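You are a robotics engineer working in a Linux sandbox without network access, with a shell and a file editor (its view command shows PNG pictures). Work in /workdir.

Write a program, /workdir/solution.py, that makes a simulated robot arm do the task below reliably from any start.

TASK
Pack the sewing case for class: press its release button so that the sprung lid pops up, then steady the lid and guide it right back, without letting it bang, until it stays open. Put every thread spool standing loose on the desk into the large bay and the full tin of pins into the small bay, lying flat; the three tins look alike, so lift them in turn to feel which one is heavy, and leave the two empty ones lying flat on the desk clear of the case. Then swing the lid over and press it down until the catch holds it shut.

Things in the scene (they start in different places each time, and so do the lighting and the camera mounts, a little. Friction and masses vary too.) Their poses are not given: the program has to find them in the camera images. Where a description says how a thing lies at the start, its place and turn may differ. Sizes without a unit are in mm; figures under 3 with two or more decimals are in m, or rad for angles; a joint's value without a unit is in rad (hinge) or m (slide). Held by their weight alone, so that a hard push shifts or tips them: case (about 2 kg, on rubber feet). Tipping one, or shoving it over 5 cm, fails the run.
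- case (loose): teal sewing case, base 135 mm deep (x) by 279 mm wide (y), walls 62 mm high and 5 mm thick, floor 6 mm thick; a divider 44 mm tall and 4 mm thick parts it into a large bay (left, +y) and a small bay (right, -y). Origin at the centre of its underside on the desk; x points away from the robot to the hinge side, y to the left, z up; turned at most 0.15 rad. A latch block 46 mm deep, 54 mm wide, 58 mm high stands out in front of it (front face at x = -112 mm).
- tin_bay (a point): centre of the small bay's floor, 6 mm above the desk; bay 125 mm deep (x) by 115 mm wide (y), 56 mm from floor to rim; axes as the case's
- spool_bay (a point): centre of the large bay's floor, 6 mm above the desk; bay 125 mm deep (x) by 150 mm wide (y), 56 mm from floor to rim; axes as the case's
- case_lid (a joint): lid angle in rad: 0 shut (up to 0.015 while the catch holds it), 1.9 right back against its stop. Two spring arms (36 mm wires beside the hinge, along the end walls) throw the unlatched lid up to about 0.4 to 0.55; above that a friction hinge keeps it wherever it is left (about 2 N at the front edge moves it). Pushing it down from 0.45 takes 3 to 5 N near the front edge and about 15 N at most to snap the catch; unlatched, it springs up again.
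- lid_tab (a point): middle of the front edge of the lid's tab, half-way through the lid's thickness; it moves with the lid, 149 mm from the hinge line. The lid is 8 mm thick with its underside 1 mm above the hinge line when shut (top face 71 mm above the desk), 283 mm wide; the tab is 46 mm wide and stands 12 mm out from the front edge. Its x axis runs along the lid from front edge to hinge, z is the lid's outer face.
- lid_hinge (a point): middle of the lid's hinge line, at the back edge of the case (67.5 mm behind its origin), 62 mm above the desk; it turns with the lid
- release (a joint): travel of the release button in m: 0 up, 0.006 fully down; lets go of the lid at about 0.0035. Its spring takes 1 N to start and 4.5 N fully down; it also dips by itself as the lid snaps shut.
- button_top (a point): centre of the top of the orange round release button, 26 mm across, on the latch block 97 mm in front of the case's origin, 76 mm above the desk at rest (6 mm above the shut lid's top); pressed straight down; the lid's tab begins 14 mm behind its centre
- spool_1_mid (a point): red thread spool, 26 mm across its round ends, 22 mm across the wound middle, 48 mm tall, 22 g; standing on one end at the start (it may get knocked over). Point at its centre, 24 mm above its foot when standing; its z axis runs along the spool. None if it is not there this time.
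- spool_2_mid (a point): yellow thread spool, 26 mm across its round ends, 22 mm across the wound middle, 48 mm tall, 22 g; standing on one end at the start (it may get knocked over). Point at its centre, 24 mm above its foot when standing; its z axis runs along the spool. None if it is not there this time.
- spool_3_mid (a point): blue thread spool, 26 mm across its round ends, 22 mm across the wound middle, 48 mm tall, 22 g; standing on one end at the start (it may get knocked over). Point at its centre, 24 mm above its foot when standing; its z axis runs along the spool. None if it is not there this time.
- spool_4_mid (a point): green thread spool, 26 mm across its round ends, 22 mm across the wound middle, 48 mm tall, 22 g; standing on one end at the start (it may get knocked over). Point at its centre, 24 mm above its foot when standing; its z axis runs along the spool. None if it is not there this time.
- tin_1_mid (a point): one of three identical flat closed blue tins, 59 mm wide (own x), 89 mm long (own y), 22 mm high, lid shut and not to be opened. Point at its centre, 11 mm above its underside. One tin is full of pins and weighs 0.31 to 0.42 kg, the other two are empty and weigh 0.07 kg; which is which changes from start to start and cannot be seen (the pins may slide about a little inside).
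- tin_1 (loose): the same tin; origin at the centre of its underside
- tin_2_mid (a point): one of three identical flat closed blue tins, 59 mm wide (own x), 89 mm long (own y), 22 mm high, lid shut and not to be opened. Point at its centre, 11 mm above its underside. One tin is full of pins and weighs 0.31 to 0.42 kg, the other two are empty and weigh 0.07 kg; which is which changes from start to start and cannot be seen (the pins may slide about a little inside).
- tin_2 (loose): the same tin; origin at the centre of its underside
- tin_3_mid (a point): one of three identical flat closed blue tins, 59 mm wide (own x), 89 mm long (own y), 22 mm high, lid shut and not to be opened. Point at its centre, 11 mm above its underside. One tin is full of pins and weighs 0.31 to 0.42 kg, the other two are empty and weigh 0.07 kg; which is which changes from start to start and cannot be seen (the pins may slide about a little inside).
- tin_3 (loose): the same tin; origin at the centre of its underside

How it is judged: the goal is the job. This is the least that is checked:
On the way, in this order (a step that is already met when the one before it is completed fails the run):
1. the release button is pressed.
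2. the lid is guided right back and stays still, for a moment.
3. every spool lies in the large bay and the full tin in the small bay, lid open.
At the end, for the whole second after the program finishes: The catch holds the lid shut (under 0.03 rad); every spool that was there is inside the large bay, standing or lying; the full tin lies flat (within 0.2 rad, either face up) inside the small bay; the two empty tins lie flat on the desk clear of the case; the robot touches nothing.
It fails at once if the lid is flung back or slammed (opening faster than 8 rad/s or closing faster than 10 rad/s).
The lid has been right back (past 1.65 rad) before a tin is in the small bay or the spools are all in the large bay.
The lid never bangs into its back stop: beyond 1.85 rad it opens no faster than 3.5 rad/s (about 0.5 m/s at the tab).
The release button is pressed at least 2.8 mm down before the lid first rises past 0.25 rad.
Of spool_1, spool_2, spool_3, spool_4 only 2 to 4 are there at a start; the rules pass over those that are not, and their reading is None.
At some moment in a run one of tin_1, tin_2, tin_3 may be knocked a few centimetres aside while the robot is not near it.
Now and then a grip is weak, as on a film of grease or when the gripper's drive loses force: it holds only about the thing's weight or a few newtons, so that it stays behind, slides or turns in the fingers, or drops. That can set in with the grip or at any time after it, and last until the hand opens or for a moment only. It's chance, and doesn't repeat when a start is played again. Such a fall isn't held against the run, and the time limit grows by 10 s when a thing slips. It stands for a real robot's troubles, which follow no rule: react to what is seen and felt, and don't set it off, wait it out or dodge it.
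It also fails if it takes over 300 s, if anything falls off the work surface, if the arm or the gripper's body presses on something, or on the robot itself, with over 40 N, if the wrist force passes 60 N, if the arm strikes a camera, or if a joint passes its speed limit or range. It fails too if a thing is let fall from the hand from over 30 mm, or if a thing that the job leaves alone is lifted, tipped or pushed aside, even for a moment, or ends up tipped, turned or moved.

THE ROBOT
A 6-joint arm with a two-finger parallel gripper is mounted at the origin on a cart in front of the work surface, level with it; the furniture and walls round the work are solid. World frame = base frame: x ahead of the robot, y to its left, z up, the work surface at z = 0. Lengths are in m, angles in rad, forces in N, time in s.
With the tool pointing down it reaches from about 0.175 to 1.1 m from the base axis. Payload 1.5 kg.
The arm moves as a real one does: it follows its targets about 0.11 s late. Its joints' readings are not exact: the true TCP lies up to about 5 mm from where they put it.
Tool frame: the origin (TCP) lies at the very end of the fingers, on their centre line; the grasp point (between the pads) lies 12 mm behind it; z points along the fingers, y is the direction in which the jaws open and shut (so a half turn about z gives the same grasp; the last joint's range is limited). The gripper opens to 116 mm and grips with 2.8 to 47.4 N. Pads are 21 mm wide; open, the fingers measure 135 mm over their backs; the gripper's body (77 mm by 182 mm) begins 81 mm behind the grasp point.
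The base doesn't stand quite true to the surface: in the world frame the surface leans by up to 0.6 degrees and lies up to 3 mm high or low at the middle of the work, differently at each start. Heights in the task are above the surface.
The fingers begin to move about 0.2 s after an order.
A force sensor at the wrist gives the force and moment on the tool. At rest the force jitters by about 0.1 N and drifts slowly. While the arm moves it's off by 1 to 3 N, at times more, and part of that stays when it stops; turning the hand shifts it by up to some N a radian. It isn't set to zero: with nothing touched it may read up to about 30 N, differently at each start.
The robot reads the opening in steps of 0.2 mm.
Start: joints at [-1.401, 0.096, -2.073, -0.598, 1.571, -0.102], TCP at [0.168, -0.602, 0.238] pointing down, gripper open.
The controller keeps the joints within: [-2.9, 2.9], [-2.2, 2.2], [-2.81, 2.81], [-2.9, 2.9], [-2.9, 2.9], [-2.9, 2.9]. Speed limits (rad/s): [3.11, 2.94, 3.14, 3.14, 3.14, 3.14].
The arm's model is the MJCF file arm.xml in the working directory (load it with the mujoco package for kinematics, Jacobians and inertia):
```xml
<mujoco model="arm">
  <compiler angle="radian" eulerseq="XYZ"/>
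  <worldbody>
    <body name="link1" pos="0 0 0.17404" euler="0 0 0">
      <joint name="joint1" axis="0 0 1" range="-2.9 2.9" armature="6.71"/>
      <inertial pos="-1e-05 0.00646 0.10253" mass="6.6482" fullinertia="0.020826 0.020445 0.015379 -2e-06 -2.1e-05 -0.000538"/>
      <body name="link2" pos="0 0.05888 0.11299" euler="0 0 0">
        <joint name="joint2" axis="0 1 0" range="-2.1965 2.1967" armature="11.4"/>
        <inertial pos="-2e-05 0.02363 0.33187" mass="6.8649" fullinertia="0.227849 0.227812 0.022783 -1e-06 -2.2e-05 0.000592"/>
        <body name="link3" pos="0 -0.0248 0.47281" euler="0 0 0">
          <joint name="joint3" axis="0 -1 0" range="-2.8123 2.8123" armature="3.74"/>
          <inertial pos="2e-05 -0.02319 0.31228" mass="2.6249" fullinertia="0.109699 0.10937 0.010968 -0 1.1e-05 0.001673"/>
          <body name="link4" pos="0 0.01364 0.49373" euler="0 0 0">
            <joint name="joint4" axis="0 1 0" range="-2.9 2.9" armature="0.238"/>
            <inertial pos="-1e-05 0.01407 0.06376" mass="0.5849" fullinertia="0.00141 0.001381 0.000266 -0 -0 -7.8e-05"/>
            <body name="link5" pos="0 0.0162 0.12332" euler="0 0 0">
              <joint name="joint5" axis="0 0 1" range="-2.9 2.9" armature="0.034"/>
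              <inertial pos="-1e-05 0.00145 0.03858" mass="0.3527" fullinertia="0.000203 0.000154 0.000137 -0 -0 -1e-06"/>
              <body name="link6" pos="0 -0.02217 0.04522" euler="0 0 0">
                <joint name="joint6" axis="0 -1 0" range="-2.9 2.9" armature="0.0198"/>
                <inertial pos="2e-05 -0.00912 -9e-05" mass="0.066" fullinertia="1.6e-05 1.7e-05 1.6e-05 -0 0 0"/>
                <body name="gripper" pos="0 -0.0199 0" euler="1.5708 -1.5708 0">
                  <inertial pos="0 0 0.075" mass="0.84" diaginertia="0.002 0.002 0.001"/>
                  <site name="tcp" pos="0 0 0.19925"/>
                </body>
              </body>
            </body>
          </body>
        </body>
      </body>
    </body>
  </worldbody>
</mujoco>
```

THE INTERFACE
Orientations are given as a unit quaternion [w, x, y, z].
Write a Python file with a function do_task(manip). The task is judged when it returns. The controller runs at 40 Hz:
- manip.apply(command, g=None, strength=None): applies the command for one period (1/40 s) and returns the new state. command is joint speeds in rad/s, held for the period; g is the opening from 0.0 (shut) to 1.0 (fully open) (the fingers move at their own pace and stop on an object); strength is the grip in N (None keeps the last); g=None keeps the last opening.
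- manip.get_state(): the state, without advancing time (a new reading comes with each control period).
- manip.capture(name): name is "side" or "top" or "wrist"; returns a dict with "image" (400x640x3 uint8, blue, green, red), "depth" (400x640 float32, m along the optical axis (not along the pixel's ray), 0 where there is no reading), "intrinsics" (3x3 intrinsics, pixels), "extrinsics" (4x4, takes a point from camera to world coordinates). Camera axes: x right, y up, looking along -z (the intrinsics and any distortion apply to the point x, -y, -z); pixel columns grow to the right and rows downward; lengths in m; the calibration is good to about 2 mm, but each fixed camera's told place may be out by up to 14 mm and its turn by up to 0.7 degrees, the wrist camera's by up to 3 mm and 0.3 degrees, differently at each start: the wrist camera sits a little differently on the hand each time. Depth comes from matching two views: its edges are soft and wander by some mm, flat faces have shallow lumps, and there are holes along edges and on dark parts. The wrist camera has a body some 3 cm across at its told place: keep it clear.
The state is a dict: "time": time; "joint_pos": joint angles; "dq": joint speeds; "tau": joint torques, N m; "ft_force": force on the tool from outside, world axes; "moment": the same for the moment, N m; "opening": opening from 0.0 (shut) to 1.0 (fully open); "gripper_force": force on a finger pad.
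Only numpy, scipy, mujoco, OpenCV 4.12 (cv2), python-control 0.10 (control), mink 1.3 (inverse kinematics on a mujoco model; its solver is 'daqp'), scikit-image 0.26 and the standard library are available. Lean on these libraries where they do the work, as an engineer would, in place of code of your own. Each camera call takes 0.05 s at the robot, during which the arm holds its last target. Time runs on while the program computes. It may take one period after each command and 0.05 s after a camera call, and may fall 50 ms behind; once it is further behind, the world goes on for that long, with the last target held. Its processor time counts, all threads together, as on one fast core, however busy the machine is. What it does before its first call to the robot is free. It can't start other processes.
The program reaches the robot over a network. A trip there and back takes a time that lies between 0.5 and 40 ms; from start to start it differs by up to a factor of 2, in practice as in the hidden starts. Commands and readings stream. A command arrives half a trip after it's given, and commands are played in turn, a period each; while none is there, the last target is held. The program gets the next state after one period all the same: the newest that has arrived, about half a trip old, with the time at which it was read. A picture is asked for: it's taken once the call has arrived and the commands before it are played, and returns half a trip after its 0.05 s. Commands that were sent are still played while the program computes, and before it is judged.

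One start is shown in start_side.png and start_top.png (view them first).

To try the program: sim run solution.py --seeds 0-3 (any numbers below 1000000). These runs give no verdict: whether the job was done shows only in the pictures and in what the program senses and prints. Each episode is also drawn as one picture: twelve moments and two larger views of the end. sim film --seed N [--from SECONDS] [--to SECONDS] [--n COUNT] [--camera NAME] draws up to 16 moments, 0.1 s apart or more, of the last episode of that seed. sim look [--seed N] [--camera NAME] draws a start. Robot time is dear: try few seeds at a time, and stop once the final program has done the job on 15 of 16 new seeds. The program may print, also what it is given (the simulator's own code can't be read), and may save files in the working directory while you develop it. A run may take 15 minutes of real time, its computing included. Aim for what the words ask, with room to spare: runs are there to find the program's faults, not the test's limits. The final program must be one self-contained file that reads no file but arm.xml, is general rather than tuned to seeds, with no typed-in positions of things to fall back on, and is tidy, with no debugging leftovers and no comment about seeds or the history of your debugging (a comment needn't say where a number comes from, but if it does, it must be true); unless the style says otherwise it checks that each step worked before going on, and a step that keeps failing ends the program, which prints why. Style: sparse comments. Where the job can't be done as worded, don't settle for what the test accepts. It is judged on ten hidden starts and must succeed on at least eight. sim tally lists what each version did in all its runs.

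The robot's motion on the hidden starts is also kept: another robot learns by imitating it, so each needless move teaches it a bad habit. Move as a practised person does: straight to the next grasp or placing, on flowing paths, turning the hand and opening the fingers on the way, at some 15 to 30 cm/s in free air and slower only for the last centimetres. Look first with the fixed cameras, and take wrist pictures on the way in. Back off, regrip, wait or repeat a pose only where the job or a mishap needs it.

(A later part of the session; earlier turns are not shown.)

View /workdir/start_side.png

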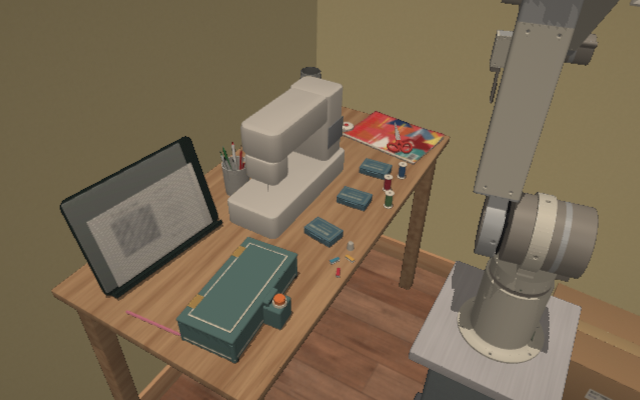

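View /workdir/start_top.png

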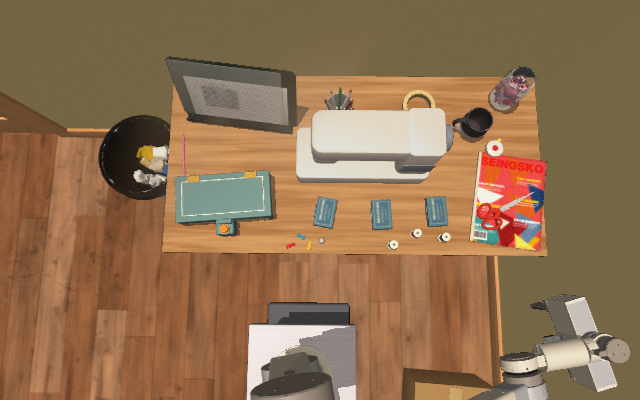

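```bash
cd /workdir; sed -i '/DBG/d' solution.py; cat -n solution.py | sed -n 1,480p
```

```bash
cd /workdir; cat -n solution.py | sed -n '481,$p'; awk 'length>100{print FILENAME": "FNR}' solution.py | wc -l
```

```text
     1	"""Pack the sewing case: open it, load the spools and the full tin, and shut it.
     2	
     3	A hand pose is (x, y, z, yaw, tilt). At yaw 0 the jaws open along y and the wrist
     4	camera is on the far side; a positive tilt points the fingers away from the robot.
     5	"""
     6	from collections import deque
     7	from dataclasses import dataclass, field
     8	from itertools import product
     9	
    10	import cv2
    11	import mink
    12	import mujoco
    13	import numpy as np
    14	from scipy.optimize import linear_sum_assignment
    15	from scipy.spatial.transform import Rotation
    16	
    17	cv2.setNumThreads(1)
    18	
    19	DT = 1 / 40
    20	UP = np.array([0.0, 0.0, 1.0])
    21	FAST, BRISK, NEAR, SLOW, CREEP = 0.28, 0.2, 0.15, 0.06, 0.015
    22	TURN_RATE = 1.3
    23	TRIES = 4
    24	
    25	BASE_RADIUS = 0.25
    26	STROKE, FINGER_DELAY = 0.116, 0.2
    27	FINGER_HALF_WIDTH, FINGER_THICKNESS = 0.0125, 0.011
    28	
    29	TIN_LENGTH, TIN_WIDTH, TIN_HEIGHT = 0.089, 0.059, 0.022
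    30	SPOOL_WIDTH, SPOOL_HEIGHT = 0.026, 0.048
    31	EMPTY_WEIGHT, FULL_WEIGHT = 0.7, 3.0
    32	
    33	# In the case's frame.
    34	HINGE = np.array([0.0675, 0.0, 0.062])
    35	BUTTON = np.array([-0.097, 0.0, 0.076])
    36	TIN_BAY, TIN_BAY_HALF = np.array([0.0, -0.077, 0.006]), np.array([0.0625, 0.0575])
    37	SPOOL_BAY, SPOOL_BAY_HALF = np.array([0.0, 0.0595, 0.006]), np.array([0.0625, 0.075])
    38	LID_TOP, LID_REACH, TAB_REACH, LID_BACK = 0.071, 0.137, 0.149, 1.89
    39	LID_INNER, LID_OUTER = 0.001, 0.009
    40	
    41	
    42	class StepFailed(Exception):
    43	    pass
    44	
    45	
    46	class Dropped(Exception):
    47	    pass
    48	
    49	
    50	def hand_rotation(yaw, tilt):
    51	    return Rotation.from_euler("ZY", [yaw, -tilt]).as_matrix() * [1, -1, -1]
    52	
    53	
    54	def hand_pose(position, yaw, tilt):
    55	    return np.r_[position, yaw, tilt]
    56	
    57	
    58	def at_height(pose, z):
    59	    return np.r_[pose[:2], z, pose[3:]]
    60	
    61	
    62	def heading(yaw):
    63	    return np.array([np.cos(yaw), np.sin(yaw), 0.0])
    64	
    65	
    66	def frame(yaw, normal):
    67	    side = np.cross(normal, heading(yaw))
    68	    side /= np.linalg.norm(side)
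    69	    return np.column_stack([np.cross(side, normal), side, normal])
    70	
    71	
    72	def wrap_axis(angle):
    73	    return (angle + np.pi / 2) % np.pi - np.pi / 2
    74	
    75	
    76	def axis_yaws(yaw):
    77	    """The hand yaws along an axis that the last joint can reach."""
    78	    return [y for y in (yaw, yaw - np.sign(yaw) * np.pi) if abs(y) < 1.9]
    79	
    80	
    81	def gap(a, b):
    82	    return np.hypot(a[0] - b[0], a[1] - b[1])
    83	
    84	
    85	def within(points, centre, radius):
    86	    return points[np.linalg.norm(points[:, :2] - centre[:2], axis=1) < radius]
    87	
    88	
    89	def grid(*axes):
    90	    return np.stack(np.meshgrid(*axes), -1).reshape(-1, len(axes))
    91	
    92	
    93	class Arm:
    94	    """Moves a reference along straight lines; a window filter rounds them into one path."""
    95	
    96	    def __init__(self, manip):
    97	        self.manip = manip
    98	        self.config = mink.Configuration(mujoco.MjModel.from_xml_path("arm.xml"))
    99	        self.sensed = mink.Configuration(self.config.model)
   100	        self.task = mink.FrameTask("tcp", "site", position_cost=1.0, orientation_cost=0.3)
   101	        self.limits = [mink.ConfigurationLimit(self.config.model, min_distance_from_limits=0.03)]
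   102	        self.state = manip.get_state()
   103	        self.q = np.array(self.state["joint_pos"])
   104	        self.config.update(self.q)
   105	        self.start = self.config.get_transform_frame_to_world("tcp", "site").as_matrix()
   106	        x_axis = self.start[:3, 0]
   107	        self.ref = hand_pose(self.start[:3, 3], np.arctan2(x_axis[1], x_axis[0]),
   108	                             np.arcsin(x_axis[2]))
   109	        window = np.hanning(20)[1:-1]
   110	        self.window = window / window.sum()
   111	        self.refs = deque([self.ref] * len(window), len(window))
   112	        self.sent = deque([self.ref] * 6, 6)
   113	        self.forces = deque([np.array(self.state["ft_force"])], 40)
   114	        self.opening = self.strength = self.held_width = None
   115	
   116	    @property
   117	    def width(self):
   118	        return self.state["opening"] * STROKE
   119	
   120	    @property
   121	    def pose(self):
   122	        """Where the hand is now: it trails the commands by a few periods."""
   123	        return self.sent[0]
   124	
   125	    def height(self):
   126	        self.sensed.update(np.array(self.state["joint_pos"]))
   127	        return self.sensed.get_transform_frame_to_world("tcp", "site").translation()[2]
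   128	
   129	    def force(self, samples):
   130	        return np.mean(list(self.forces)[-samples:], axis=0)
   131	
   132	    def fingers(self, width, strength=None):
   133	        self.opening, self.strength = min(width / STROKE, 1.0), strength
   134	
   135	    def step(self):
   136	        self.refs.append(self.ref)
   137	        pose = self.window @ np.array(self.refs)
   138	        self.sent.append(pose)
   139	        self.task.set_target(mink.SE3.from_rotation_and_translation(
   140	            mink.SO3.from_matrix(hand_rotation(*pose[3:])), pose[:3]))
   141	        for _ in range(2):
   142	            change = mink.solve_ik(self.config, [self.task], 1.0, "daqp", 1e-8, limits=self.limits)
   143	            self.config.integrate_inplace(change, 1.0)
   144	        speeds = (self.config.q - self.q) / DT
   145	        speeds /= max(1.0, np.abs(speeds).max() / 2.3)
   146	        self.q = self.q + speeds * DT
   147	        self.state = self.manip.apply(speeds, self.opening, self.strength)
   148	        self.forces.append(np.array(self.state["ft_force"]))
   149	        if self.held_width and self.width < 0.5 * self.held_width:
   150	            self.held_width = None
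   151	            raise Dropped
   152	
   153	    def wait(self, seconds, until=None):
   154	        for _ in range(round(seconds / DT)):
   155	            self.step()
   156	            if until and until():
   157	                return True
   158	        return False
   159	
   160	    def follow(self, poses, speed, until=None):
   161	        """Run the reference through the poses; True if `until` cut it short."""
   162	        path = np.vstack([self.ref, poses])
   163	        legs = np.diff(path, axis=0)
   164	        spans = np.maximum(np.linalg.norm(legs[:, :3], axis=1) / speed,
   165	                           np.abs(legs[:, 3:]).max(axis=1) / TURN_RATE)
   166	        times = np.r_[0, np.cumsum(spans + 1e-9)]
   167	        for t in np.linspace(0, times[-1], int(np.ceil(times[-1] / DT)) + 1)[1:]:
   168	            self.ref = np.array([np.interp(t, times, column) for column in path.T])
   169	            if self.wait(DT, until):
   170	                return True
   171	        return False
   172	
   173	    def settle(self, until=None, early=0.0):
   174	        return self.wait(len(self.window) * DT - early, until)
   175	
   176	    def halt(self):
   177	        self.ref = self.pose
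   178	        self.refs.extend([self.ref] * len(self.window))
   179	
   180	    def resisted(self, limit):
   181	        """A test for the force having changed by more than `limit` from now on."""
   182	        zero = self.force(8)
   183	        return lambda: np.linalg.norm(self.force(2) - zero) > limit
   184	
   185	    def touch(self, legs, stop, early=0.0):
   186	        """Run the (poses, speed) legs and come to rest, at once if `stop` holds."""
   187	        stopped = any(self.follow(*leg, stop) for leg in legs) or self.settle(stop, early)
   188	        if stopped:
   189	            self.halt()
   190	        return stopped
   191	
   192	
   193	@dataclass(eq=False)
   194	class Thing:
   195	    top: np.ndarray
   196	    yaw: float = 0.0
   197	    normal: np.ndarray = field(default_factory=UP.copy)
   198	    lying: bool = False
   199	    weights: list = field(default_factory=list)
   200	
   201	    @property
   202	    def flat(self):
   203	        return self.normal[2] > np.cos(0.1)
   204	
   205	    @property
   206	    def upright(self):
   207	        return self.normal[2] < 0.1
   208	
   209	    @property
   210	    def weight(self):
   211	        return np.mean(self.weights)
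   212	
   213	    def distances(self, points, length, width):
   214	        """Distances of the points from a footprint of this size, seen from above."""
   215	        local = (points - self.top) @ frame(self.yaw, UP)
   216	        return np.linalg.norm(np.maximum(np.abs(local[:, :2]) - [length / 2, width / 2], 0), axis=1)
   217	
   218	
   219	class Case:
   220	    def __init__(self, origin, yaw, normal):
   221	        self.origin, self.yaw, self.rotation = origin, yaw, frame(yaw, normal)
   222	        self.lid = 0.0
   223	
   224	    def world(self, points):
   225	        return np.asarray(points) @ self.rotation.T + self.origin
   226	
   227	    def local(self, points):
   228	        return (points - self.origin) @ self.rotation
   229	
   230	    def on_lid(self, angle, reach, offset, y=0.0):
   231	        """The point `reach` along the lid from the hinge line and `offset` out of its plane."""
   232	        c, s = np.cos(angle), np.sin(angle)
   233	        return self.world(HINGE + [offset * s - reach * c, y, offset * c + reach * s])
   234	
   235	    def holds(self, thing, bay, half, ceiling):
   236	        p = self.local(thing.top)
   237	        return np.all(np.abs(p[:2] - bay[:2]) < half) and p[2] < ceiling
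   238	
   239	    def holds_spool(self, spool):
   240	        return self.holds(spool, SPOOL_BAY, SPOOL_BAY_HALF, 0.061)
   241	
   242	    def holds_tin(self, tin):
   243	        return tin.flat and self.holds(tin, TIN_BAY, TIN_BAY_HALF, 0.036)
   244	
   245	    def covers(self, points, margin):
   246	        """Which points belong to the case rather than to something in or near it."""
   247	        x, y, z = self.local(points).T
   248	        body = (np.abs(x) < 0.0695 + margin) & (np.abs(y) < 0.1415 + margin) & (z < 0.08 + margin)
   249	        for bay, half in ((TIN_BAY, TIN_BAY_HALF), (SPOOL_BAY, SPOOL_BAY_HALF)):
   250	            body &= ~((np.abs(x) < half[0] - margin) & (np.abs(y - bay[1]) < half[1] - margin)
   251	                      & (z > 0.018) & (self.lid > 1.0))
   252	        latch = (x > -0.112 - margin) & (x < -0.06) & (np.abs(y) < 0.027 + margin)
   253	        lid = (x > 0.06) & (x < 0.135) & (np.abs(y) < 0.1415 + margin) & (z > 0.055)
   254	        return body | latch | lid
   255	
   256	    def outline(self):
   257	        xs, ys = np.linspace(-0.065, 0.065, 14), np.linspace(-0.137, 0.137, 28)
   258	        levels = [0.02, 0.04, 0.062]
   259	        shell = [grid(xs, ys[[0, -1]], levels), grid(xs[[0, -1]], ys, levels),
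   260	                 grid(xs, [-0.0175], [0.02, 0.044]),
   261	                 grid([-0.112, -0.097, -0.082], [-0.027, 0.0, 0.027], [0.03, 0.058, 0.076])]
   262	        return np.vstack([self.world(np.vstack(shell)), self.lid_outline()])
   263	
   264	    def lid_outline(self):
   265	        spots = product((0.045, 0.09, 0.14), np.linspace(-0.14, 0.14, 15))
   266	        return np.array([self.on_lid(self.lid, reach, 0.0, y) for reach, y in spots])
   267	
   268	
   269	def fit_plane(points, tolerances):
   270	    """Coefficients of z = a x + b y + c, with outliers trimmed at each tolerance in turn."""
   271	    rows = np.c_[points[:, :2], np.ones(len(points))].astype(float)
   272	    plane = np.array([0.0, 0.0, np.median(points[:, 2])])
   273	    for tolerance in tolerances:
   274	        close = np.abs(rows @ plane - points[:, 2]) < tolerance
   275	        if close.sum() >= 10:
   276	            plane = np.linalg.lstsq(rows[close], points[close, 2], rcond=None)[0]
   277	    return plane
   278	
   279	
   280	def plane_z(plane, points):
   281	    return plane[0] * points[..., 0] + plane[1] * points[..., 1] + plane[2]
   282	
   283	
   284	def plane_normal(plane):
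   285	    normal = np.array([-plane[0], -plane[1], 1.0])
   286	    return normal / np.linalg.norm(normal)
   287	
   288	
   289	def fit_rectangle(points):
   290	    """Centre, length, width and the yaw of the long side, seen from above."""
   291	    centre, (a, b), angle = cv2.minAreaRect((points[:, :2] * 1000).astype(np.float32))
   292	    yaw = wrap_axis(np.radians(angle if a >= b else angle + 90))
   293	    return np.array(centre) / 1000, max(a, b) / 1000, min(a, b) / 1000, yaw
   294	
   295	
   296	def blobs(mask, least):
   297	    """Pixel rows and columns of each connected region of at least `least` pixels."""
   298	    count, labels, stats, _ = cv2.connectedComponentsWithStats(mask.astype(np.uint8), connectivity=4)
   299	    for label in range(1, count):
   300	        x, y, w, h, area = stats[label]
   301	        if area >= least:
   302	            rows, columns = np.nonzero(labels[y:y + h, x:x + w] == label)
   303	            yield rows + y, columns + x
   304	
   305	
   306	def morph(mask, operation, size):
   307	    kernel = np.ones((size, size), np.uint8)
   308	    return cv2.morphologyEx(mask.astype(np.uint8), operation, kernel) > 0
   309	
   310	
   311	def thin(points, cell):
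   312	    keys = np.floor(points / cell).astype(np.int64) @ [1, 10**4, 10**8]
   313	    return points[np.unique(keys, return_index=True)[1]]
   314	
   315	
   316	class View:
   317	    """One picture as world points with colours and heights above the desk."""
   318	
   319	    def __init__(self, shot, stride, grain):
   320	        self.grain = grain
   321	        self.lens, self.camera = shot["intrinsics"], shot["extrinsics"].astype(np.float32)
   322	        self.eye, self.stride = self.camera[:3, 3], stride
   323	        self.depth = shot["depth"][::stride, ::stride]
   324	        rows, columns = np.indices(self.depth.shape, dtype=np.float32) * stride
   325	        (fx, _, cx), (_, fy, cy), _ = self.lens.tolist()
   326	        rays = np.dstack([(columns - cx) / fx, (cy - rows) / fy, -np.ones_like(rows)])
   327	        self.rays = cv2.transform(rays, self.camera[:3, :3])
   328	        self.points = self.eye + self.rays * self.depth[..., None]
   329	        image = np.ascontiguousarray(shot["image"][::stride, ::stride])
   330	        self.hue, self.saturation, self.value = cv2.split(cv2.cvtColor(image, cv2.COLOR_BGR2HSV))
   331	        self.valid = self.depth > 0
   332	        wood = (self.hue > 5) & (self.hue < 25) & (self.saturation > 70)
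   333	        desk = self.valid & wood & (np.abs(self.points[..., 2]) < 0.04)
   334	        if desk.sum() < 100:
   335	            raise StepFailed("a picture does not show the desk")
   336	        sample = slice(None, None, desk.sum() // 2000 + 1)
   337	        self.desk = fit_plane(self.points[desk][sample], [0.02, 2 * grain, grain])
   338	        self.height = self.points[..., 2] - plane_z(self.desk, self.points)
   339	        # Colours are judged against the desk's, which takes out the tint of the lighting.
   340	        blueness = np.log((image[..., 0] + np.float32(4)) / (image[..., 2] + np.float32(4)))
   341	        blueness -= np.median(blueness[desk][sample])
   342	        self.not_wood = blueness > 0.3
   343	        self.white = self.not_wood & (self.saturation < 100) & (self.value > 60)
   344	        light = np.median(self.value[desk][sample])
   345	        # Glare can bleach a tin; higher up, though, pale things are furniture.
   346	        self.blue = ((blueness > 0.7) & ((self.saturation > 22) | (self.height < 0.035))
   347	                     & (self.value > 0.22 * light) & (self.value < 0.95 * light))
   348	
   349	    def project(self, pixels, plane):
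   350	        """Where the pixels' rays meet a plane: sharper than their own depth."""
   351	        rays, normal = self.rays[pixels], np.array([-plane[0], -plane[1], 1.0])
   352	        return self.eye + rays * ((plane[2] - normal @ self.eye) / (rays @ normal))[:, None]
   353	
   354	    def face(self, pixels, tolerances):
   355	        """The main flat face among the pixels: its plane and its points."""
   356	        points = self.points[pixels]
   357	        plane = fit_plane(points[self.valid[pixels]], tolerances)
   358	        mask = np.zeros_like(self.valid)
   359	        mask[pixels] = np.abs(points[:, 2] - plane_z(plane, points)) < self.grain
   360	        mask = morph(morph(mask, cv2.MORPH_CLOSE, 3), cv2.MORPH_OPEN, 5)
   361	        return plane, self.project(mask, plane)
   362	
   363	    def level(self, height):
   364	        return self.desk + [0, 0, height]
   365	
   366	    def find_case(self):
   367	        teal = (self.hue > 45) & (self.hue < 100) & (self.saturation > 25)
   368	        level = np.abs(self.height - LID_TOP) < 2 * self.grain
   369	        masks = (morph(morph(colour, cv2.MORPH_CLOSE, 5) & level, cv2.MORPH_CLOSE, 3)
   370	                 for colour in (teal, self.not_wood))
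   371	        for pixels in (blob for mask in masks for blob in blobs(mask, 1500)):
   372	            plane, points = self.face(pixels, [0.01, self.grain])
   373	            if len(points) < 1500:
   374	                continue
   375	            centre, length, _, yaw = fit_rectangle(points)
   376	            if abs(length - 0.283) > 0.04:
   377	                continue
   378	            # The tab would skew the fit, so it is made again without the lid's middle.
   379	            along = (points[:, :2] - centre) @ heading(yaw)[:2]
   380	            centre, _, width, yaw = fit_rectangle(points[np.abs(along) > 0.04])
   381	            if abs(width - LID_REACH) > 2.5 * self.grain:
   382	                continue
   383	            normal = plane_normal(plane)
   384	            origin = np.r_[centre, plane_z(plane, centre)] - LID_TOP * normal
   385	            case = Case(origin, wrap_axis(yaw + np.pi / 2), normal)
   386	            if len(self.button_points(case, 0.025)) > 10:
   387	                return case
   388	        return None
   389	
   390	    def button_points(self, case, radius):
   391	        orange = ((self.hue > 4) & (self.hue < 28) & (self.saturation > 150) & self.valid
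   392	                  & (np.abs(self.height - BUTTON[2]) < 0.002 + 2 * self.grain))
   393	        return within(self.points[orange], case.world(BUTTON), radius)
   394	
   395	    def find_tins(self, case):
   396	        mask = self.blue & self.valid & (self.height > 0.011) & (self.height < self.TIN_CEILING)
   397	        mask[mask] = ~case.covers(self.points[mask], 0.002)
   398	        tins = []
   399	        for pixels in blobs(morph(mask, cv2.MORPH_CLOSE, 5) & self.not_wood, 250):
   400	            plane, points = self.face(pixels, [0.03, 0.01, 2 * self.grain, self.grain])
   401	            if len(points) < 200:
   402	                continue
   403	            _, length, width, _ = fit_rectangle(points)
   404	            parts = [points]
   405	            if 1.7 < length * width / (TIN_LENGTH * TIN_WIDTH) < 4:
   406	                criteria = (cv2.TERM_CRITERIA_MAX_ITER, 20, 0)
   407	                labels = cv2.kmeans(points.astype(np.float32), 2, None, criteria, 2,
   408	                                    cv2.KMEANS_PP_CENTERS)[1].ravel()
   409	                parts = [points[labels == 0], points[labels == 1]]
   410	            for part in parts:
   411	                centre, length, width, yaw = fit_rectangle(part)
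   412	                sizes, full = np.array([length, width]), np.array([TIN_LENGTH, TIN_WIDTH])
   413	                slack = 0.008 + self.grain
   414	                level = plane_normal(plane)[2]
   415	                if level > 0.5 and np.all((sizes < full + slack) & (sizes > full * level - slack)):
   416	                    top = np.r_[centre, plane_z(plane, centre)]
   417	                    tins.append(Thing(top, yaw, plane_normal(plane)))
   418	        return tins
   419	
   420	
   421	class TopView(View):
   422	    TIN_CEILING = 0.033
   423	
   424	    def __init__(self, shot):
   425	        super().__init__(shot, stride=1, grain=0.009)
   426	
   427	    def find_spools(self, case):
   428	        peaks = cv2.dilate(np.where(self.valid, self.height, 0), np.ones((3, 3), np.uint8))
   429	        mask = self.white & (peaks > 0.005) & (peaks < 0.1)
   430	        mask &= np.linalg.norm(self.points[..., :2], axis=2) > BASE_RADIUS
   431	        points = self.project(mask, self.level(TIN_HEIGHT))
   432	        free = np.ones(len(points), bool)
   433	        for tin in self.find_tins(case):
   434	            free &= tin.distances(points, TIN_LENGTH, TIN_WIDTH) > 0.005
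   435	        mask[mask] = free
   436	        spools = []
   437	        for pixels in blobs(morph(mask, cv2.MORPH_OPEN, 3), 25):
   438	            if len(pixels[0]) > 160 or not 0.029 < np.percentile(peaks[pixels], 75) < 0.06:
   439	                continue
   440	            centre, length, width, _ = fit_rectangle(self.project(pixels, self.level(SPOOL_HEIGHT)))
   441	            top = np.r_[centre, plane_z(self.desk, centre) + SPOOL_HEIGHT]
   442	            row, column = np.mean(pixels, axis=1).astype(int)
   443	            around = self.height[max(row - 12, 0):row + 13, max(column - 12, 0):column + 13]
   444	            on_desk = np.mean(np.abs(around) < 0.01) > 0.3 and not case.covers(top[None], 0.01)[0]
   445	            if width > 0.014 and length < 0.045 and on_desk:
   446	                spools.append(Thing(top))
   447	        return spools
   448	
   449	    def tall_things(self, near, hand):
   450	        """Columns of points under whatever stands tall around the given places, bar the hand."""
   451	        tall = morph(self.valid & (self.height > 0.09), cv2.MORPH_ERODE, 3) & (self.height < 0.4)
   452	        tops = thin(np.c_[self.points[tall][:, :2], self.height[tall]], 0.015)
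   453	        tops = tops[np.linalg.norm(tops[:, None, :2] - near[:, :2], axis=2).min(axis=1) < 0.25]
   454	        tops = tops[np.linalg.norm(tops[:, :2] - hand[:2], axis=1) > 0.2]
   455	        return np.vstack([tops * [1, 1, share] for share in (1.0, 0.75, 0.5)])
   456	
   457	
   458	class WristView(View):
   459	    TIN_CEILING = 0.11
   460	
   461	    def __init__(self, shot, camera_in_hand, width):
   462	        super().__init__(shot, stride=2, grain=0.003)
   463	        self.hand = self.camera @ np.linalg.inv(camera_in_hand)
   464	        to_hand = np.linalg.inv(self.hand)[:3].astype(np.float32)
   465	        x, y, z = cv2.split(cv2.transform(self.points, to_hand))
   466	        reach = (np.abs(x) < 0.02) & (z < 0.008) & (np.abs(np.abs(y) - width / 2 - 0.006) < 0.011)
   467	        self.own = morph(self.valid & (reach | (z < -0.07)), cv2.MORPH_DILATE, 3)
   468	        self.valid &= ~self.own
   469	        # Depth is smeared across edges, so only pixels on smooth faces count as solid.
   470	        kernel = np.ones((3, 3), np.uint8)
   471	        nearest = cv2.erode(np.where(self.depth > 0, self.depth, np.inf), kernel)
   472	        self.solid = self.valid & (cv2.dilate(self.depth, kernel) - nearest < 0.013)
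   473	
   474	    def shows(self, point):
   475	        """Whether a thing at this point would be in clear view."""
   476	        x, y, z = (point - self.eye) @ self.camera[:3, :3]
   477	        column, row = ((self.lens @ [x, -y, -z])[:2] / -z / self.stride).astype(int)
   478	        rows, columns = self.depth.shape
   479	        if gap(point, self.eye) > 0.22 or not (15 < row < rows - 15 and 15 < column < columns - 15):
   480	            return False
```

```text
   481	        patch = self.depth[row - 10:row + 11, column - 10:column + 11]
   482	        return not np.any((patch > 0) & (patch < -z - 0.03))
   483	
   484	    def unexplained(self, mask, case, tins):
   485	        """The part of a mask that belongs neither to the case nor to the given tins."""
   486	        mask = mask & (self.height < 0.09)
   487	        points = self.points[mask]
   488	        known = case.covers(points, 0.004)
   489	        for tin in tins:
   490	            x, y, z = ((points - tin.top) @ frame(tin.yaw, tin.normal)).T
   491	            known |= ((np.abs(x) < TIN_LENGTH / 2 + 0.005) & (np.abs(y) < TIN_WIDTH / 2 + 0.005)
   492	                      & (z < 0.005))
   493	        mask[mask] = ~known
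   494	        return mask
   495	
   496	    def clutter(self, case, tins):
   497	        mask = self.unexplained(self.solid & (self.height > 0.006), case, tins)
   498	        return morph(mask, cv2.MORPH_OPEN, 3)
   499	
   500	    def find_spools(self, case, tins):
   501	        ends = self.unexplained(self.valid & self.white & (self.height > 0.038), case, tins)
   502	        mask = self.clutter(case, tins) & (self.height > 0.016)
   503	        spools = []
   504	        for pixels in blobs(ends, 30):
   505	            heights = self.points[pixels][:, 2]
   506	            z = np.percentile(heights, 70)
   507	            top = self.project(pixels, [0, 0, z])[heights > z - 0.007]
   508	            centre, length, width, _ = fit_rectangle(top)
   509	            if width > 0.017 and length < 0.032:
   510	                spools.append(Thing(np.r_[centre, z]))
   511	                mask &= np.linalg.norm(self.points[..., :2] - centre, axis=2) > 0.019
   512	        for pixels in blobs(mask, 50):
   513	            points = self.points[pixels]
   514	            z = np.percentile(points[:, 2], 80)
   515	            centre, length, width, yaw = fit_rectangle(points[points[:, 2] > z - 0.008])
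   516	            middle = np.abs((points[:, :2] - centre) @ heading(yaw)[:2]) < 0.014
   517	            if (0.034 < length < 0.056 and 0.01 < width < 0.031 and middle.any()
   518	                    and self.white[pixels][middle].mean() < 0.3
   519	                    and 0.02 < z - plane_z(self.desk, centre) < 0.055):
   520	                spools.append(Thing(np.r_[centre, z + 0.002], yaw, lying=True))
   521	        return spools
   522	
   523	    def find_upright_tins(self, case):
   524	        mask = self.blue & self.solid & (self.height > 0.05) & (self.height < 0.1)
   525	        mask[mask] = ~case.covers(self.points[mask], 0.006)
   526	        tins = []
   527	        for pixels in blobs(morph(mask, cv2.MORPH_OPEN, 3), 100):
   528	            points = self.points[pixels]
   529	            z = np.percentile(points[:, 2], 80)
   530	            centre, length, width, yaw = fit_rectangle(points[points[:, 2] > z - 0.004])
   531	            if 0.014 < width < 0.027 and 0.05 < length < 0.095:
   532	                tins.append(Thing(np.r_[centre, z], yaw, heading(yaw + np.pi / 2)))
   533	        return tins
   534	
   535	    def case_shift(self, case):
   536	        """How far the case has been pushed along the desk, if its whole button shows."""
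   537	        points = self.button_points(case, 0.15)
   538	        if len(points) > 30:
   539	            centre, length, width, _ = fit_rectangle(points)
   540	            if width > 0.021 and length < 0.03:
   541	                return np.r_[centre - case.world(BUTTON)[:2], 0.0]
   542	        return np.zeros(3)
   543	
   544	    def hangs_level(self, top):
   545	        """Whether the tin in the hand has a level top face at this point."""
   546	        points = self.points[self.solid]
   547	        x, y, _ = ((points - self.hand[:3, 3]) @ self.hand[:3, :3]).T
   548	        points = points[(np.abs(x) < 0.025) & (np.abs(y) < 0.02)]
   549	        if len(points) < 100:
   550	            return False
   551	        plane = fit_plane(points, [0.01, self.grain])
   552	        return plane_normal(plane)[2] > np.cos(0.2) and abs(plane_z(plane, top) - top[2]) < 0.008
   553	
   554	    def lid_angle(self, case):
   555	        x, y, z = (case.local(self.points[self.valid]) - HINGE).T
   556	        reach = np.hypot(x, z)
   557	        angle = np.arctan2(z, -x)
   558	        swept = (np.abs(y) < 0.12) & (reach > 0.08) & (reach < 0.125) & (angle > 0) & (angle < 2.05)
   559	        if swept.sum() < 100:
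   560	            return None
   561	        angle, reach = angle[swept], reach[swept]
   562	        eye = case.local(self.eye) - HINGE
   563	        outside = np.arctan2(eye[2], -eye[0]) > np.median(angle)
   564	        return np.median(angle - (LID_OUTER if outside else LID_INNER) / reach)
   565	
   566	
   567	def clearance(pose, width, points, load=None):
   568	    """Least distance from the hand, and a load of the given half sizes, to the points."""
   569	    finger = width / 2 + FINGER_THICKNESS / 2
   570	    boxes = [((0, side * finger, -0.047), (FINGER_HALF_WIDTH, FINGER_THICKNESS / 2, 0.047))
   571	             for side in (-1, 1)]
   572	    boxes += [((0, 0, -0.15), (0.039, 0.091, 0.058)), ((0.07, 0.02, -0.18), (0.028, 0.028, 0.028))]
   573	    if load:
   574	        boxes.append(((0, 0, 0), load))
   575	    centres, halves = np.array(boxes, np.float32).transpose(1, 0, 2)
   576	    local = ((points - pose[:3]) @ hand_rotation(*pose[3:])).astype(np.float32)
   577	    outside = np.maximum(np.abs(local - centres[:, None]) - halves[:, None], 0)
   578	    return np.sqrt(np.einsum("ijk,ijk->ij", outside, outside).min(initial=1.0))
   579	
   580	
   581	def choose(options, points, wanted, load=None):
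   582	    """The first (pose, width) with the wanted clearance, else the roomiest; and its clearance."""
   583	    best, room = None, -1.0
   584	    for pose, width in options:
   585	        free = clearance(pose, width, points, load)
   586	        if free > room + 0.001:
   587	            best, room = (pose, width), free
   588	        if free >= wanted:
   589	            break
   590	    return *best, room
   591	
   592	
   593	class Packer:
   594	    SPOOL_TILT, TIN_TILT, LID_TILT, PRESS_TILT = 0.16, 0.25, 0.55, 0.05
   595	    CARRY = 0.125
   596	
   597	    def __init__(self, manip):
   598	        self.manip, self.arm = manip, Arm(manip)
   599	        self.camera_in_hand = np.linalg.inv(self.arm.start) @ manip.capture("wrist")["extrinsics"]
   600	        self.height_error = 0.0
   601	        self.packed = self.spool_count = 0
   602	
   603	    def say(self, text):
   604	        print(f"{self.arm.state['time']:6.1f} s  {text}")
   605	
   606	    # Looking
   607	
   608	    def picture(self):
   609	        shot = self.manip.capture("wrist")
   610	        camera = np.array(shot["extrinsics"])
   611	        camera[2, 3] -= self.height_error
   612	        return WristView(dict(shot, extrinsics=camera), self.camera_in_hand, self.arm.width)
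   613	
   614	    def look(self):
   615	        """Take a wrist picture and bring the tins and the loose spools up to date."""
   616	        view = self.picture()
   617	        shift = view.case_shift(self.case)
   618	        if np.linalg.norm(shift) > 0.008:
   619	            self.say(f"the case has shifted by {1000 * np.linalg.norm(shift):.0f} mm")
   620	            self.case.origin = self.case.origin + shift
   621	        tins = view.find_tins(self.case)
   622	        upright = [u for u in view.find_upright_tins(self.case) if all(gap(u.top, t.top) > 0.035 for t in tins)]
   623	        near = [tin for tin in tins + upright if gap(tin.top, view.eye) < 0.3]
   624	        gaps = np.array([[gap(a.top, b.top) for b in self.tins] for a in near]).reshape(-1, 3)
   625	        self.tins_seen = []
   626	        for i, j in zip(*linear_sum_assignment(np.sqrt(gaps))):
   627	            known, seen = self.tins[j], near[i]
   628	            if gaps[i, j] < 0.2:
   629	                known.top, known.yaw, known.normal = seen.top, seen.yaw, seen.normal
   630	                self.tins_seen.append(known)
   631	        spools = [s for s in view.find_spools(self.case, tins) if gap(s.top, view.eye) < 0.3]
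   632	        loose = self.spools_seen = [s for s in spools if not self.case.holds_spool(s)]
   633	        self.packed_seen = len(spools) - len(loose)
   634	        self.spools = loose + [old for old in self.spools if not view.shows(old.top)
   635	                               and all(gap(old.top, s.top) > 0.035 for s in loose)]
   636	        return view
   637	
   638	    def survey(self):
   639	        for _ in range(TRIES):
   640	            top = TopView(self.manip.capture("top"))
   641	            self.case = top.find_case()
   642	            tins = top.find_tins(self.case) if self.case else []
   643	            if len(tins) == 3:
   644	                break
   645	        else:
   646	            raise StepFailed("the top camera does not show the case and three tins")
   647	        self.tins = [Thing(tin.top, tin.yaw) for tin in tins]
   648	        self.spools = top.find_spools(self.case)
   649	        self.top_case = self.case
   650	        self.landmarks = np.array([self.case.origin] + [tin.top for tin in self.tins])
   651	        self.tall = top.tall_things(self.landmarks, self.arm.ref)
   652	        self.say(f"found the case, three tins and {len(self.spools)} spools")
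   653	
   654	    def recount(self):
   655	        """Let the top camera say whether any spool still stands on the desk."""
   656	        top = TopView(self.manip.capture("top"))
   657	        self.spools = [Thing(spool.top + self.top_error) for spool in top.find_spools(self.top_case)]
   658	
   659	    def look_over(self, point):
   660	        """Stop high above a point, a little short of it so that the fingers hide nothing."""
   661	        arm = self.arm
   662	        self.rise(0.1)
   663	        arm.fingers(0.06)
   664	        self.fly(hand_pose([point[0] - 0.04, point[1], self.case.origin[2] + 0.15], 0.0, 0.08))
   665	        arm.settle()
   666	        self.look()
   667	        self.packed = max(self.packed, self.packed_seen)
   668	
   669	    def search(self, found, what):
   670	        for point in sorted(self.landmarks, key=lambda p: gap(p, self.arm.ref)):
   671	            self.look_over(point)
   672	            if found():
   673	                return
   674	        raise StepFailed(f"{what} is nowhere to be seen")
   675	
   676	    def obstacles(self, view, around, tins=()):
   677	        seen = thin(within(view.points[view.clutter(self.case, tins)], around, 0.1), 0.005)
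   678	        return np.vstack([seen, within(np.vstack([self.case.outline(), self.tall]), around, 0.15)])
   679	
   680	    # Moving
   681	
   682	    def aloft(self, pose):
   683	        return at_height(pose, self.case.origin[2] + self.CARRY)
   684	
   685	    def rise(self, height=CARRY):
   686	        arm = self.arm
   687	        if arm.ref[2] < self.case.origin[2] + height:
   688	            arm.follow([at_height(arm.ref, self.case.origin[2] + height)], BRISK)
   689	
   690	    def fly(self, goal, short=0.0):
   691	        """Head for a pose, bowing the path away from tall things; ease off if stopping `short`."""
   692	        start = self.arm.ref
   693	        away = start[:3] - goal[:3]
   694	        goal = goal + np.r_[away * short / max(np.linalg.norm(away), short, 1e-6), 0, 0]
   695	        shares = np.linspace(0, 1, 11)[1:, None]
   696	        line, bulge = start + shares * (goal - start), 4 * shares * (1 - shares) * [1, 0, 0, 0, 0]
   697	        points = np.vstack([self.tall, self.case.lid_outline()])
   698	        best, room = None, 0.001
   699	        for bow in np.linspace(0, min(0.08, 0.2 * gap(start, goal)), 5):
   700	            path = line - bow * bulge
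   701	            free = min(clearance(pose, 0.05, points) for pose in path[1:-2])
   702	            if free > room + 0.002:
   703	                best, room = path, free
   704	            if free > 0.025:
   705	                break
   706	        if best is None:
   707	            raise StepFailed("there is no clear way for the hand")
   708	        easing = (np.linalg.norm(best[:, :3] - goal[:3], axis=1) < 0.05) & (short > 0)
   709	        self.arm.follow(best[~easing], FAST)
   710	        self.arm.follow(best[easing], 0.18)
   711	
   712	    def approach(self, thing, yaw, tilt, width):
   713	        """Fly towards a thing and look at it while still on the way in."""
   714	        self.arm.fingers(width)
   715	        pose = self.aloft(hand_pose(thing.top - 0.02 * heading(yaw), yaw, tilt))
   716	        self.fly(at_height(pose, max(thing.top[2] + 0.06, min(pose[2], self.arm.ref[2]))), 0.02)
   717	        return self.look()
   718	
   719	    def grasp(self, thing, pose, width, size, strength, early=0.0):
   720	        """Come down on a thing and grip it; returns the empty hand's wrist force, or None."""
   721	        arm = self.arm
   722	        arm.fingers(width)
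   723	        in_case = self.case.covers(thing.top[None] * [1, 1, 0], 0.02)[0]
   724	        above = at_height(pose, max(thing.top[2], self.case.origin[2] + 0.06 * in_case) + 0.04)
   725	        if gap(arm.ref, pose) > 0.06:
   726	            arm.follow([at_height(pose, max(above[2], arm.ref[2]))], BRISK)
   727	        arm.follow([above], BRISK)
   728	        if abs(arm.width - width) > 0.02:
   729	            arm.wait(1.0, lambda: abs(arm.width - width) < 0.02)
   730	        arm.touch([([at_height(pose, pose[2] + 0.012)], 0.12), ([pose], SLOW)], arm.resisted(10), early)
   731	        if arm.ref[2] < pose[2] + 0.008:
   732	            arm.fingers(0.0, strength)
   733	            arm.wait(FINGER_DELAY)
   734	            empty = arm.force(5)
   735	            arm.wait(0.8, lambda: arm.width < 0.5 * size
   736	                     or (arm.width < size + 0.002 and arm.state["gripper_force"] > 1))
   737	            if abs(arm.width - size) < 0.008:
   738	                arm.held_width = size
   739	                return empty
   740	            self.release(width)
   741	        self.say("missed the grasp")
   742	        self.rise()
   743	        return None
   744	
   745	    def release(self, width):
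   746	        arm = self.arm
   747	        arm.held_width, held = None, arm.width
   748	        arm.fingers(width)
   749	        arm.wait(0.8, lambda: arm.width > min(held + 0.004, width - 0.002))
   750	
   751	    def set_down(self, pose, width):
   752	        arm = self.arm
   753	        legs = [([at_height(pose, pose[2] + 0.02)], NEAR), ([pose], 0.045)]
   754	        if arm.touch(legs, arm.resisted(9), early=0.1) and arm.ref[2] > pose[2] + 0.005:
   755	            # It has slid or turned in the fingers: a light grip lets it right itself.
   756	            arm.held_width = None
   757	            arm.fingers(0.0, 4)
   758	            arm.wait(FINGER_DELAY + 0.1)
   759	            arm.touch([([pose], 0.03)], arm.resisted(12))
< truncated lines 280-354 >
... path[0]], NEAR)
   835	            arm.touch([(path[:3], SLOW), (path[3:-3], NEAR), (path[-3:], SLOW)], arm.resisted(13), 0.1)
   836	            clear = arm.ref[:3] + case.rotation @ [-0.11, -0.05, 0]
   837	            arm.follow([hand_pose(clear, case.yaw, 0.4)], BRISK)
   838	            angle = self.picture().lid_angle(case)
   839	            if angle is None:
   840	                continue
   841	            case.lid = angle
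   842	            self.say(f"lid guided back to {angle:.2f} rad")
   843	            if angle > 1.8:
   844	                return
   845	        raise StepFailed("the lid does not stay right back")
   846	
   847	    def shut_lid(self):
   848	        arm, case = self.arm, self.case
   849	        arm.fingers(0.0, 20)
   850	        for attempt in range(TRIES):
   851	            path = self.lid_path(case.lid + 0.1, 0.06, opening=False)
   852	            shut = self.lid_path(0.0, 0.0, opening=False)[0]
   853	            top = max(case.on_lid(case.lid, TAB_REACH, LID_OUTER)[2], path[0][2]) + 0.03
   854	            before = hand_pose(case.on_lid(case.lid, TAB_REACH, 0.0) - 0.04 * heading(case.yaw),
   855	                               case.yaw, 0.15)
   856	            arm.follow([at_height(before, top), at_height(path[0], top)], 0.23)
   857	            arm.follow(path[:2], 0.1)
   858	            # The arm yields under load, so the press ends on the height it reports.
   859	            bottomed, low = arm.resisted(24 + 2 * attempt), shut[2] + 0.0023 - 0.001 * attempt
   860	            arm.touch([(path[2:-2], NEAR), (path[-2:], SLOW), ([at_height(shut, low - 0.009)], 0.011)],
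   861	                      lambda: arm.height() < low or bottomed())
   862	            arm.follow([arm.ref + np.r_[0.08 * UP - 0.04 * heading(case.yaw), 0, 0]], BRISK)
   863	            arm.settle()
   864	            angle = self.picture().lid_angle(case)
   865	            if angle is None:
   866	                continue
   867	            case.lid = angle
   868	            self.say(f"lid pressed down and let go, now at {angle:.2f} rad")
   869	            if angle < 0.1:
   870	                return
   871	        raise StepFailed("the catch does not hold the lid")
   872	
   873	    # The spools
   874	
   875	    def spool_grasps(self, spool):
   876	        if spool.lying:
   877	            yaws, depth, widths = axis_yaws(spool.yaw), 0.019, (0.062, 0.046, 0.036)
   878	        else:
   879	            yaws = self.case.yaw + np.array(sorted(np.arange(-5, 6) * 0.3, key=abs))
   880	            depth, widths = 0.021, (0.046, 0.038)
   881	        for width, yaw in product(widths, yaws):
   882	            tip = spool.top - depth * UP + 0.002 * heading(yaw)
   883	            yield hand_pose(tip, yaw, self.SPOOL_TILT), width
   884	
   885	    def spool_places(self, lift):
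   886	        spread = list(product((0.013, -0.028), (0.03, -0.03)))
   887	        spread += product(np.linspace(0.025, -0.035, 5), np.linspace(0.036, -0.036, 7))
   888	        for x, y in spread:
   889	            tip = self.case.world(SPOOL_BAY + [x, y, lift])
   890	            yield hand_pose(tip, self.case.yaw, self.SPOOL_TILT), 0.038
   891	
   892	    def pack_spool(self, spool):
   893	        arm, case = self.arm, self.case
   894	        view = self.approach(spool, spool.yaw if spool.lying else case.yaw, self.SPOOL_TILT, 0.046)
   895	        near = [s for s in self.spools_seen if gap(s.top, spool.top) < 0.035]
   896	        if not near:
   897	            self.say("a spool is not where it was")
   898	            self.spools = [s for s in self.spools if s is not spool]
   899	            if not any(s.lying for s in self.spools_seen):
   900	                self.look_over(spool.top)
   901	            return False
   902	        spool = min(near, key=lambda s: gap(s.top, spool.top))
   903	        points = self.obstacles(view, spool.top)
   904	        own = spool.distances(points, 0.036 * spool.lying, 0.0) < 0.019
   905	        pose, width, room = choose(self.spool_grasps(spool), points[~own], 0.007)
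   906	        if self.grasp(spool, pose, width, SPOOL_WIDTH, 12, early=FINGER_DELAY) is None:
   907	            return False
   908	        self.spools.remove(spool)
   909	        self.spool_count = max(self.spool_count, self.packed + len(self.spools_seen))
   910	        lift = pose[2] - spool.top[2] + (SPOOL_WIDTH if spool.lying else SPOOL_HEIGHT) + 0.001
   911	        self.rise()
   912	        bay = case.world(SPOOL_BAY)
   913	        self.fly(self.aloft(hand_pose(bay - 0.025 * heading(case.yaw), case.yaw, pose[4])), 0.04)
   914	        view = self.look()
   915	        load = ((SPOOL_HEIGHT if spool.lying else SPOOL_WIDTH) / 2, SPOOL_WIDTH / 2, lift)
   916	        place, width, room = choose(self.spool_places(lift), self.obstacles(view, bay), 0.006, load)
   917	        arm.follow([at_height(place, arm.ref[2] - 0.01)], BRISK)
   918	        self.set_down(place, width)
   919	        self.packed += 1
   920	        self.say(f"spool {self.packed} set in the large bay")
   921	        if not self.spools:
   922	            self.recount()
   923	        self.rise(0.105)
   924	        return True
   925	
   926	    def pack_spools(self):
   927	        failures = 0
   928	        while self.spools or self.packed < self.spool_count:
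   929	            if failures > 2 * TRIES:
   930	                raise StepFailed("a spool cannot be packed")
   931	            if not self.spools:
   932	                self.search(lambda: self.spools or self.packed >= self.spool_count, "a spool")
   933	                continue
   934	            try:
   935	                failures += not self.pack_spool(min(self.spools, key=lambda s: gap(s.top, self.arm.ref)))
   936	            except Dropped:
   937	                failures += 1
   938	                self.say("the spool slipped out")
   939	                self.look_over(self.arm.pose)
   940	
   941	    # The tins
   942	
   943	    def tin_grasps(self, tin):
   944	        """Across the tin if there is room for the fingers, else along it."""
   945	        for turn, shifts, widths in ((0.0, (0, -0.012, 0.012, -0.024, 0.024), (0.083, 0.071)),
   946	                                     (np.pi / 2, (0, -0.012, 0.012), (0.11, 0.101))):
   947	            for shift, tilt, width, yaw in product(shifts, (self.TIN_TILT, 0.4, 0.1), widths,
   948	                                                   axis_yaws(wrap_axis(tin.yaw + turn))):
   949	                axes = frame(yaw, tin.normal)
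   950	                tip = tin.top + axes @ [shift + 0.002, 0, -0.013]
   951	                yield hand_pose(tip, yaw, np.clip(tilt + np.arcsin(axes[2, 0]), -0.1, 0.55)), width
   952	
   953	    def sidestep(self, tin, pose, width, points):
   954	        """The least shift that frees the tin from its neighbours and leaves room beside it."""
   955	        low = points[points[:, 2] < tin.top[2] + 0.06]
   956	        span = TIN_WIDTH + (0.036 if width > TIN_LENGTH else 0.0)
   957	        shifts = [np.zeros(3)] + [size * heading(tin.yaw + turn * np.pi / 4)
   958	                                  for size in (0.01, 0.02, 0.035) for turn in range(8)]
   959	        best, room = shifts[0], -1.0
   960	        for shift in shifts:
   961	            free = min(tin.distances(low - shift, TIN_LENGTH, span).min(initial=1.0),
   962	                       clearance(pose, width, points - shift) + 0.007)
   963	            if free > room + 0.001:
   964	                best, room = shift, free
   965	            if free >= 0.011:
   966	                break
   967	        return best
   968	
   969	    def is_full(self, tin):
   970	        """One clear reading settles it; a doubtful one needs more readings or the other tins'."""
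   971	        if not tin.weights:
   972	            return False
   973	        others = [t.weight if t.weights else np.inf for t in self.tins if t is not tin]
   974	        sure = FULL_WEIGHT - 0.5 if len(tin.weights) < 3 else (EMPTY_WEIGHT + FULL_WEIGHT) / 2
   975	        return tin.weight > min(sure, max(others) + 1.0)
   976	
   977	    def weigh(self, tin, empty, shift):
   978	        """Lift the gripped tin a little; returns the wrist force if the tin hangs free and firm."""
   979	        arm, lift = self.arm, shift + 0.022 * UP
   980	        arm.follow([arm.ref + np.r_[lift, 0, 0]], SLOW)
   981	        arm.settle()
   982	        arm.wait(0.15)
   983	        level = self.picture().hangs_level(tin.top + lift)
   984	        arm.wait(0.15)
   985	        loaded = arm.force(10)
   986	        rubbing = np.linalg.norm((loaded - empty)[:2]) > 3
   987	        if not level or rubbing or arm.state["gripper_force"] < 0.5 * arm.strength:
   988	            self.say("the tin does not hang free and firm")
   989	            return None
   990	        tin.weights.append(empty[2] - loaded[2])
   991	        self.say(f"tin weighs {tin.weights[-1]:.1f} N")
   992	        return loaded
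   993	
   994	    def put_back(self, tin, pose, width, loaded):
   995	        """Set the tin on the desk again, which gives a second reading of its weight."""
   996	        arm = self.arm
   997	        arm.touch([([at_height(pose, pose[2] + 0.0005)], SLOW)], arm.resisted(9), early=0.1)
   998	        self.release(width)
   999	        if loaded is not None:
  1000	            arm.wait(3 * DT)
  1001	            tin.weights.append(arm.force(3)[2] - loaded[2])
  1002	        self.rise(0.08)
  1003	
  1004	    def next_tin(self):
  1005	        likely = [t for t in self.tins if t.weights and t.weight > (EMPTY_WEIGHT + FULL_WEIGHT) / 2]
  1006	        untried = [t for t in self.tins if not t.weights]
  1007	        if untried and not likely:
  1008	            return min(untried, key=lambda t: gap(t.top, self.arm.ref))
  1009	        return max(likely or self.tins, key=lambda t: t.weight)
  1010	
  1011	    def try_tin(self, tin):
  1012	        """Pick the tin up; stow it if it is the full one, else put it back."""
  1013	        view = self.approach(tin, tin.yaw, self.TIN_TILT, 0.083)
  1014	        if tin not in self.tins_seen:
  1015	            self.find_tin(tin)
  1016	            return
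  1017	        if tin.upright:
  1018	            self.topple(tin, self.obstacles(view, tin.top))
  1019	            return
  1020	        points = self.obstacles(view, tin.top, [tin])
  1021	        pose, width, room = choose(self.tin_grasps(tin), points, 0.004)
  1022	        on_desk = tin.flat and tin.top[2] - plane_z(view.desk, tin.top) < TIN_HEIGHT + 0.005
  1023	        shift = self.sidestep(tin, pose, width, points) if on_desk else np.zeros(3)
  1024	        lengthwise = width > TIN_LENGTH
  1025	        empty = self.grasp(tin, pose, width, TIN_LENGTH if lengthwise else TIN_WIDTH, 40)
  1026	        if empty is None:
  1027	            return
  1028	        # Held lengthwise, the tin would not go into the bay: it is only moved clear.
  1029	        if on_desk or lengthwise or not self.is_full(tin):
  1030	            loaded = self.weigh(tin, empty, shift)
  1031	            if loaded is None or lengthwise or not self.is_full(tin):
  1032	                self.put_back(tin, pose + np.r_[shift, 0, 0], width, loaded)
  1033	                tin.top = tin.top + shift
  1034	                return
  1035	        self.stow(tin, pose)
  1036	
  1037	    def topple(self, tin, points):
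  1038	        """Tip a tin that has landed on its edge over to the side with more room."""
  1039	        arm = self.arm
  1040	        self.say("the tin stands on its edge")
  1041	        points = points[tin.distances(points, TIN_LENGTH, TIN_HEIGHT) > 0.006]
  1042	        push = max((tin.normal, -tin.normal),
  1043	                   key=lambda side: tin.distances(points - 0.04 * side, TIN_LENGTH, 0.0).min(initial=1.0))
  1044	        start = hand_pose(tin.top - 0.03 * push - 0.012 * UP, tin.yaw, self.SPOOL_TILT)
  1045	        arm.fingers(0.0, 20)
  1046	        arm.follow([at_height(start, tin.top[2] + 0.04)], NEAR)
  1047	        arm.wait(1.0, lambda: arm.width < 0.01)
  1048	        arm.touch([([start, start + np.r_[0.04 * push, 0, 0]], SLOW)], arm.resisted(8))
  1049	        tin.top = tin.top + 0.04 * push
  1050	        self.find_tin(tin)
  1051	
  1052	    def stow(self, tin, grip):
  1053	        case = self.case
  1054	        self.rise(max(self.CARRY, tin.top[2] + 0.06))
  1055	        axes = frame(grip[3], tin.normal)
  1056	        tip = TIN_BAY + (grip[:3] - tin.top) @ axes + [-0.003, 0, TIN_HEIGHT + 0.0005]
  1057	        tilt = np.clip(grip[4] - np.arcsin(axes[2, 0]), 0.1, 0.45)
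  1058	        place = hand_pose(case.world(tip), case.yaw, tilt)
  1059	        self.fly(self.aloft(place))
  1060	        self.set_down(place, 0.074)
  1061	        tin.top, tin.yaw = case.world(TIN_BAY + TIN_HEIGHT * UP), case.yaw
  1062	        self.rise(0.16)
  1063	        self.look()
  1064	        if tin not in self.tins_seen:
  1065	            self.find_tin(tin)
  1066	
  1067	    def find_tin(self, tin):
  1068	        self.look_over(tin.top)
  1069	        if tin not in self.tins_seen:
  1070	            self.search(lambda: tin in self.tins_seen, "a tin")
  1071	
  1072	    def stray_tins(self):
  1073	        """Empty tins that do not lie flat and clear of the case."""
  1074	        shell = self.case.outline()
  1075	        shell = shell[shell[:, 2] < self.case.origin[2] + 0.035]
  1076	        return [tin for tin in self.tins if not self.case.holds_tin(tin)
  1077	                and (not tin.flat or tin.distances(shell, TIN_LENGTH, TIN_WIDTH).min() < 0.006)]
  1078	
  1079	    def pack_tin(self):
  1080	        for _ in range(3 + 2 * TRIES):
  1081	            tin = self.next_tin()
  1082	            if self.is_full(tin) and self.case.holds_tin(tin):
  1083	                strays = self.stray_tins()
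  1084	                if not strays:
  1085	                    self.say("the full tin lies in the small bay")
  1086	                    return
  1087	                tin = strays[0]
  1088	            try:
  1089	                self.try_tin(tin)
  1090	            except Dropped:
  1091	                self.say("the tin slipped out")
  1092	                tin.top = at_height(self.arm.pose, tin.top[2])[:3]
  1093	                self.find_tin(tin)
  1094	        raise StepFailed("the tins cannot be sorted out")
  1095	
  1096	    def run(self):
  1097	        self.survey()
  1098	        self.locate_case()
  1099	        self.press_button()
  1100	        self.open_lid()
  1101	        self.pack_spools()
  1102	        self.pack_tin()
  1103	        self.pack_spools()
  1104	        self.shut_lid()
  1105	        self.say("the case is packed and shut")
  1106	
  1107	
  1108	def do_task(manip):
  1109	    packer = Packer(manip)
  1110	    try:
  1111	        packer.run()
  1112	    except StepFailed as reason:
  1113	        packer.say(f"stopped: {reason}")
9
```

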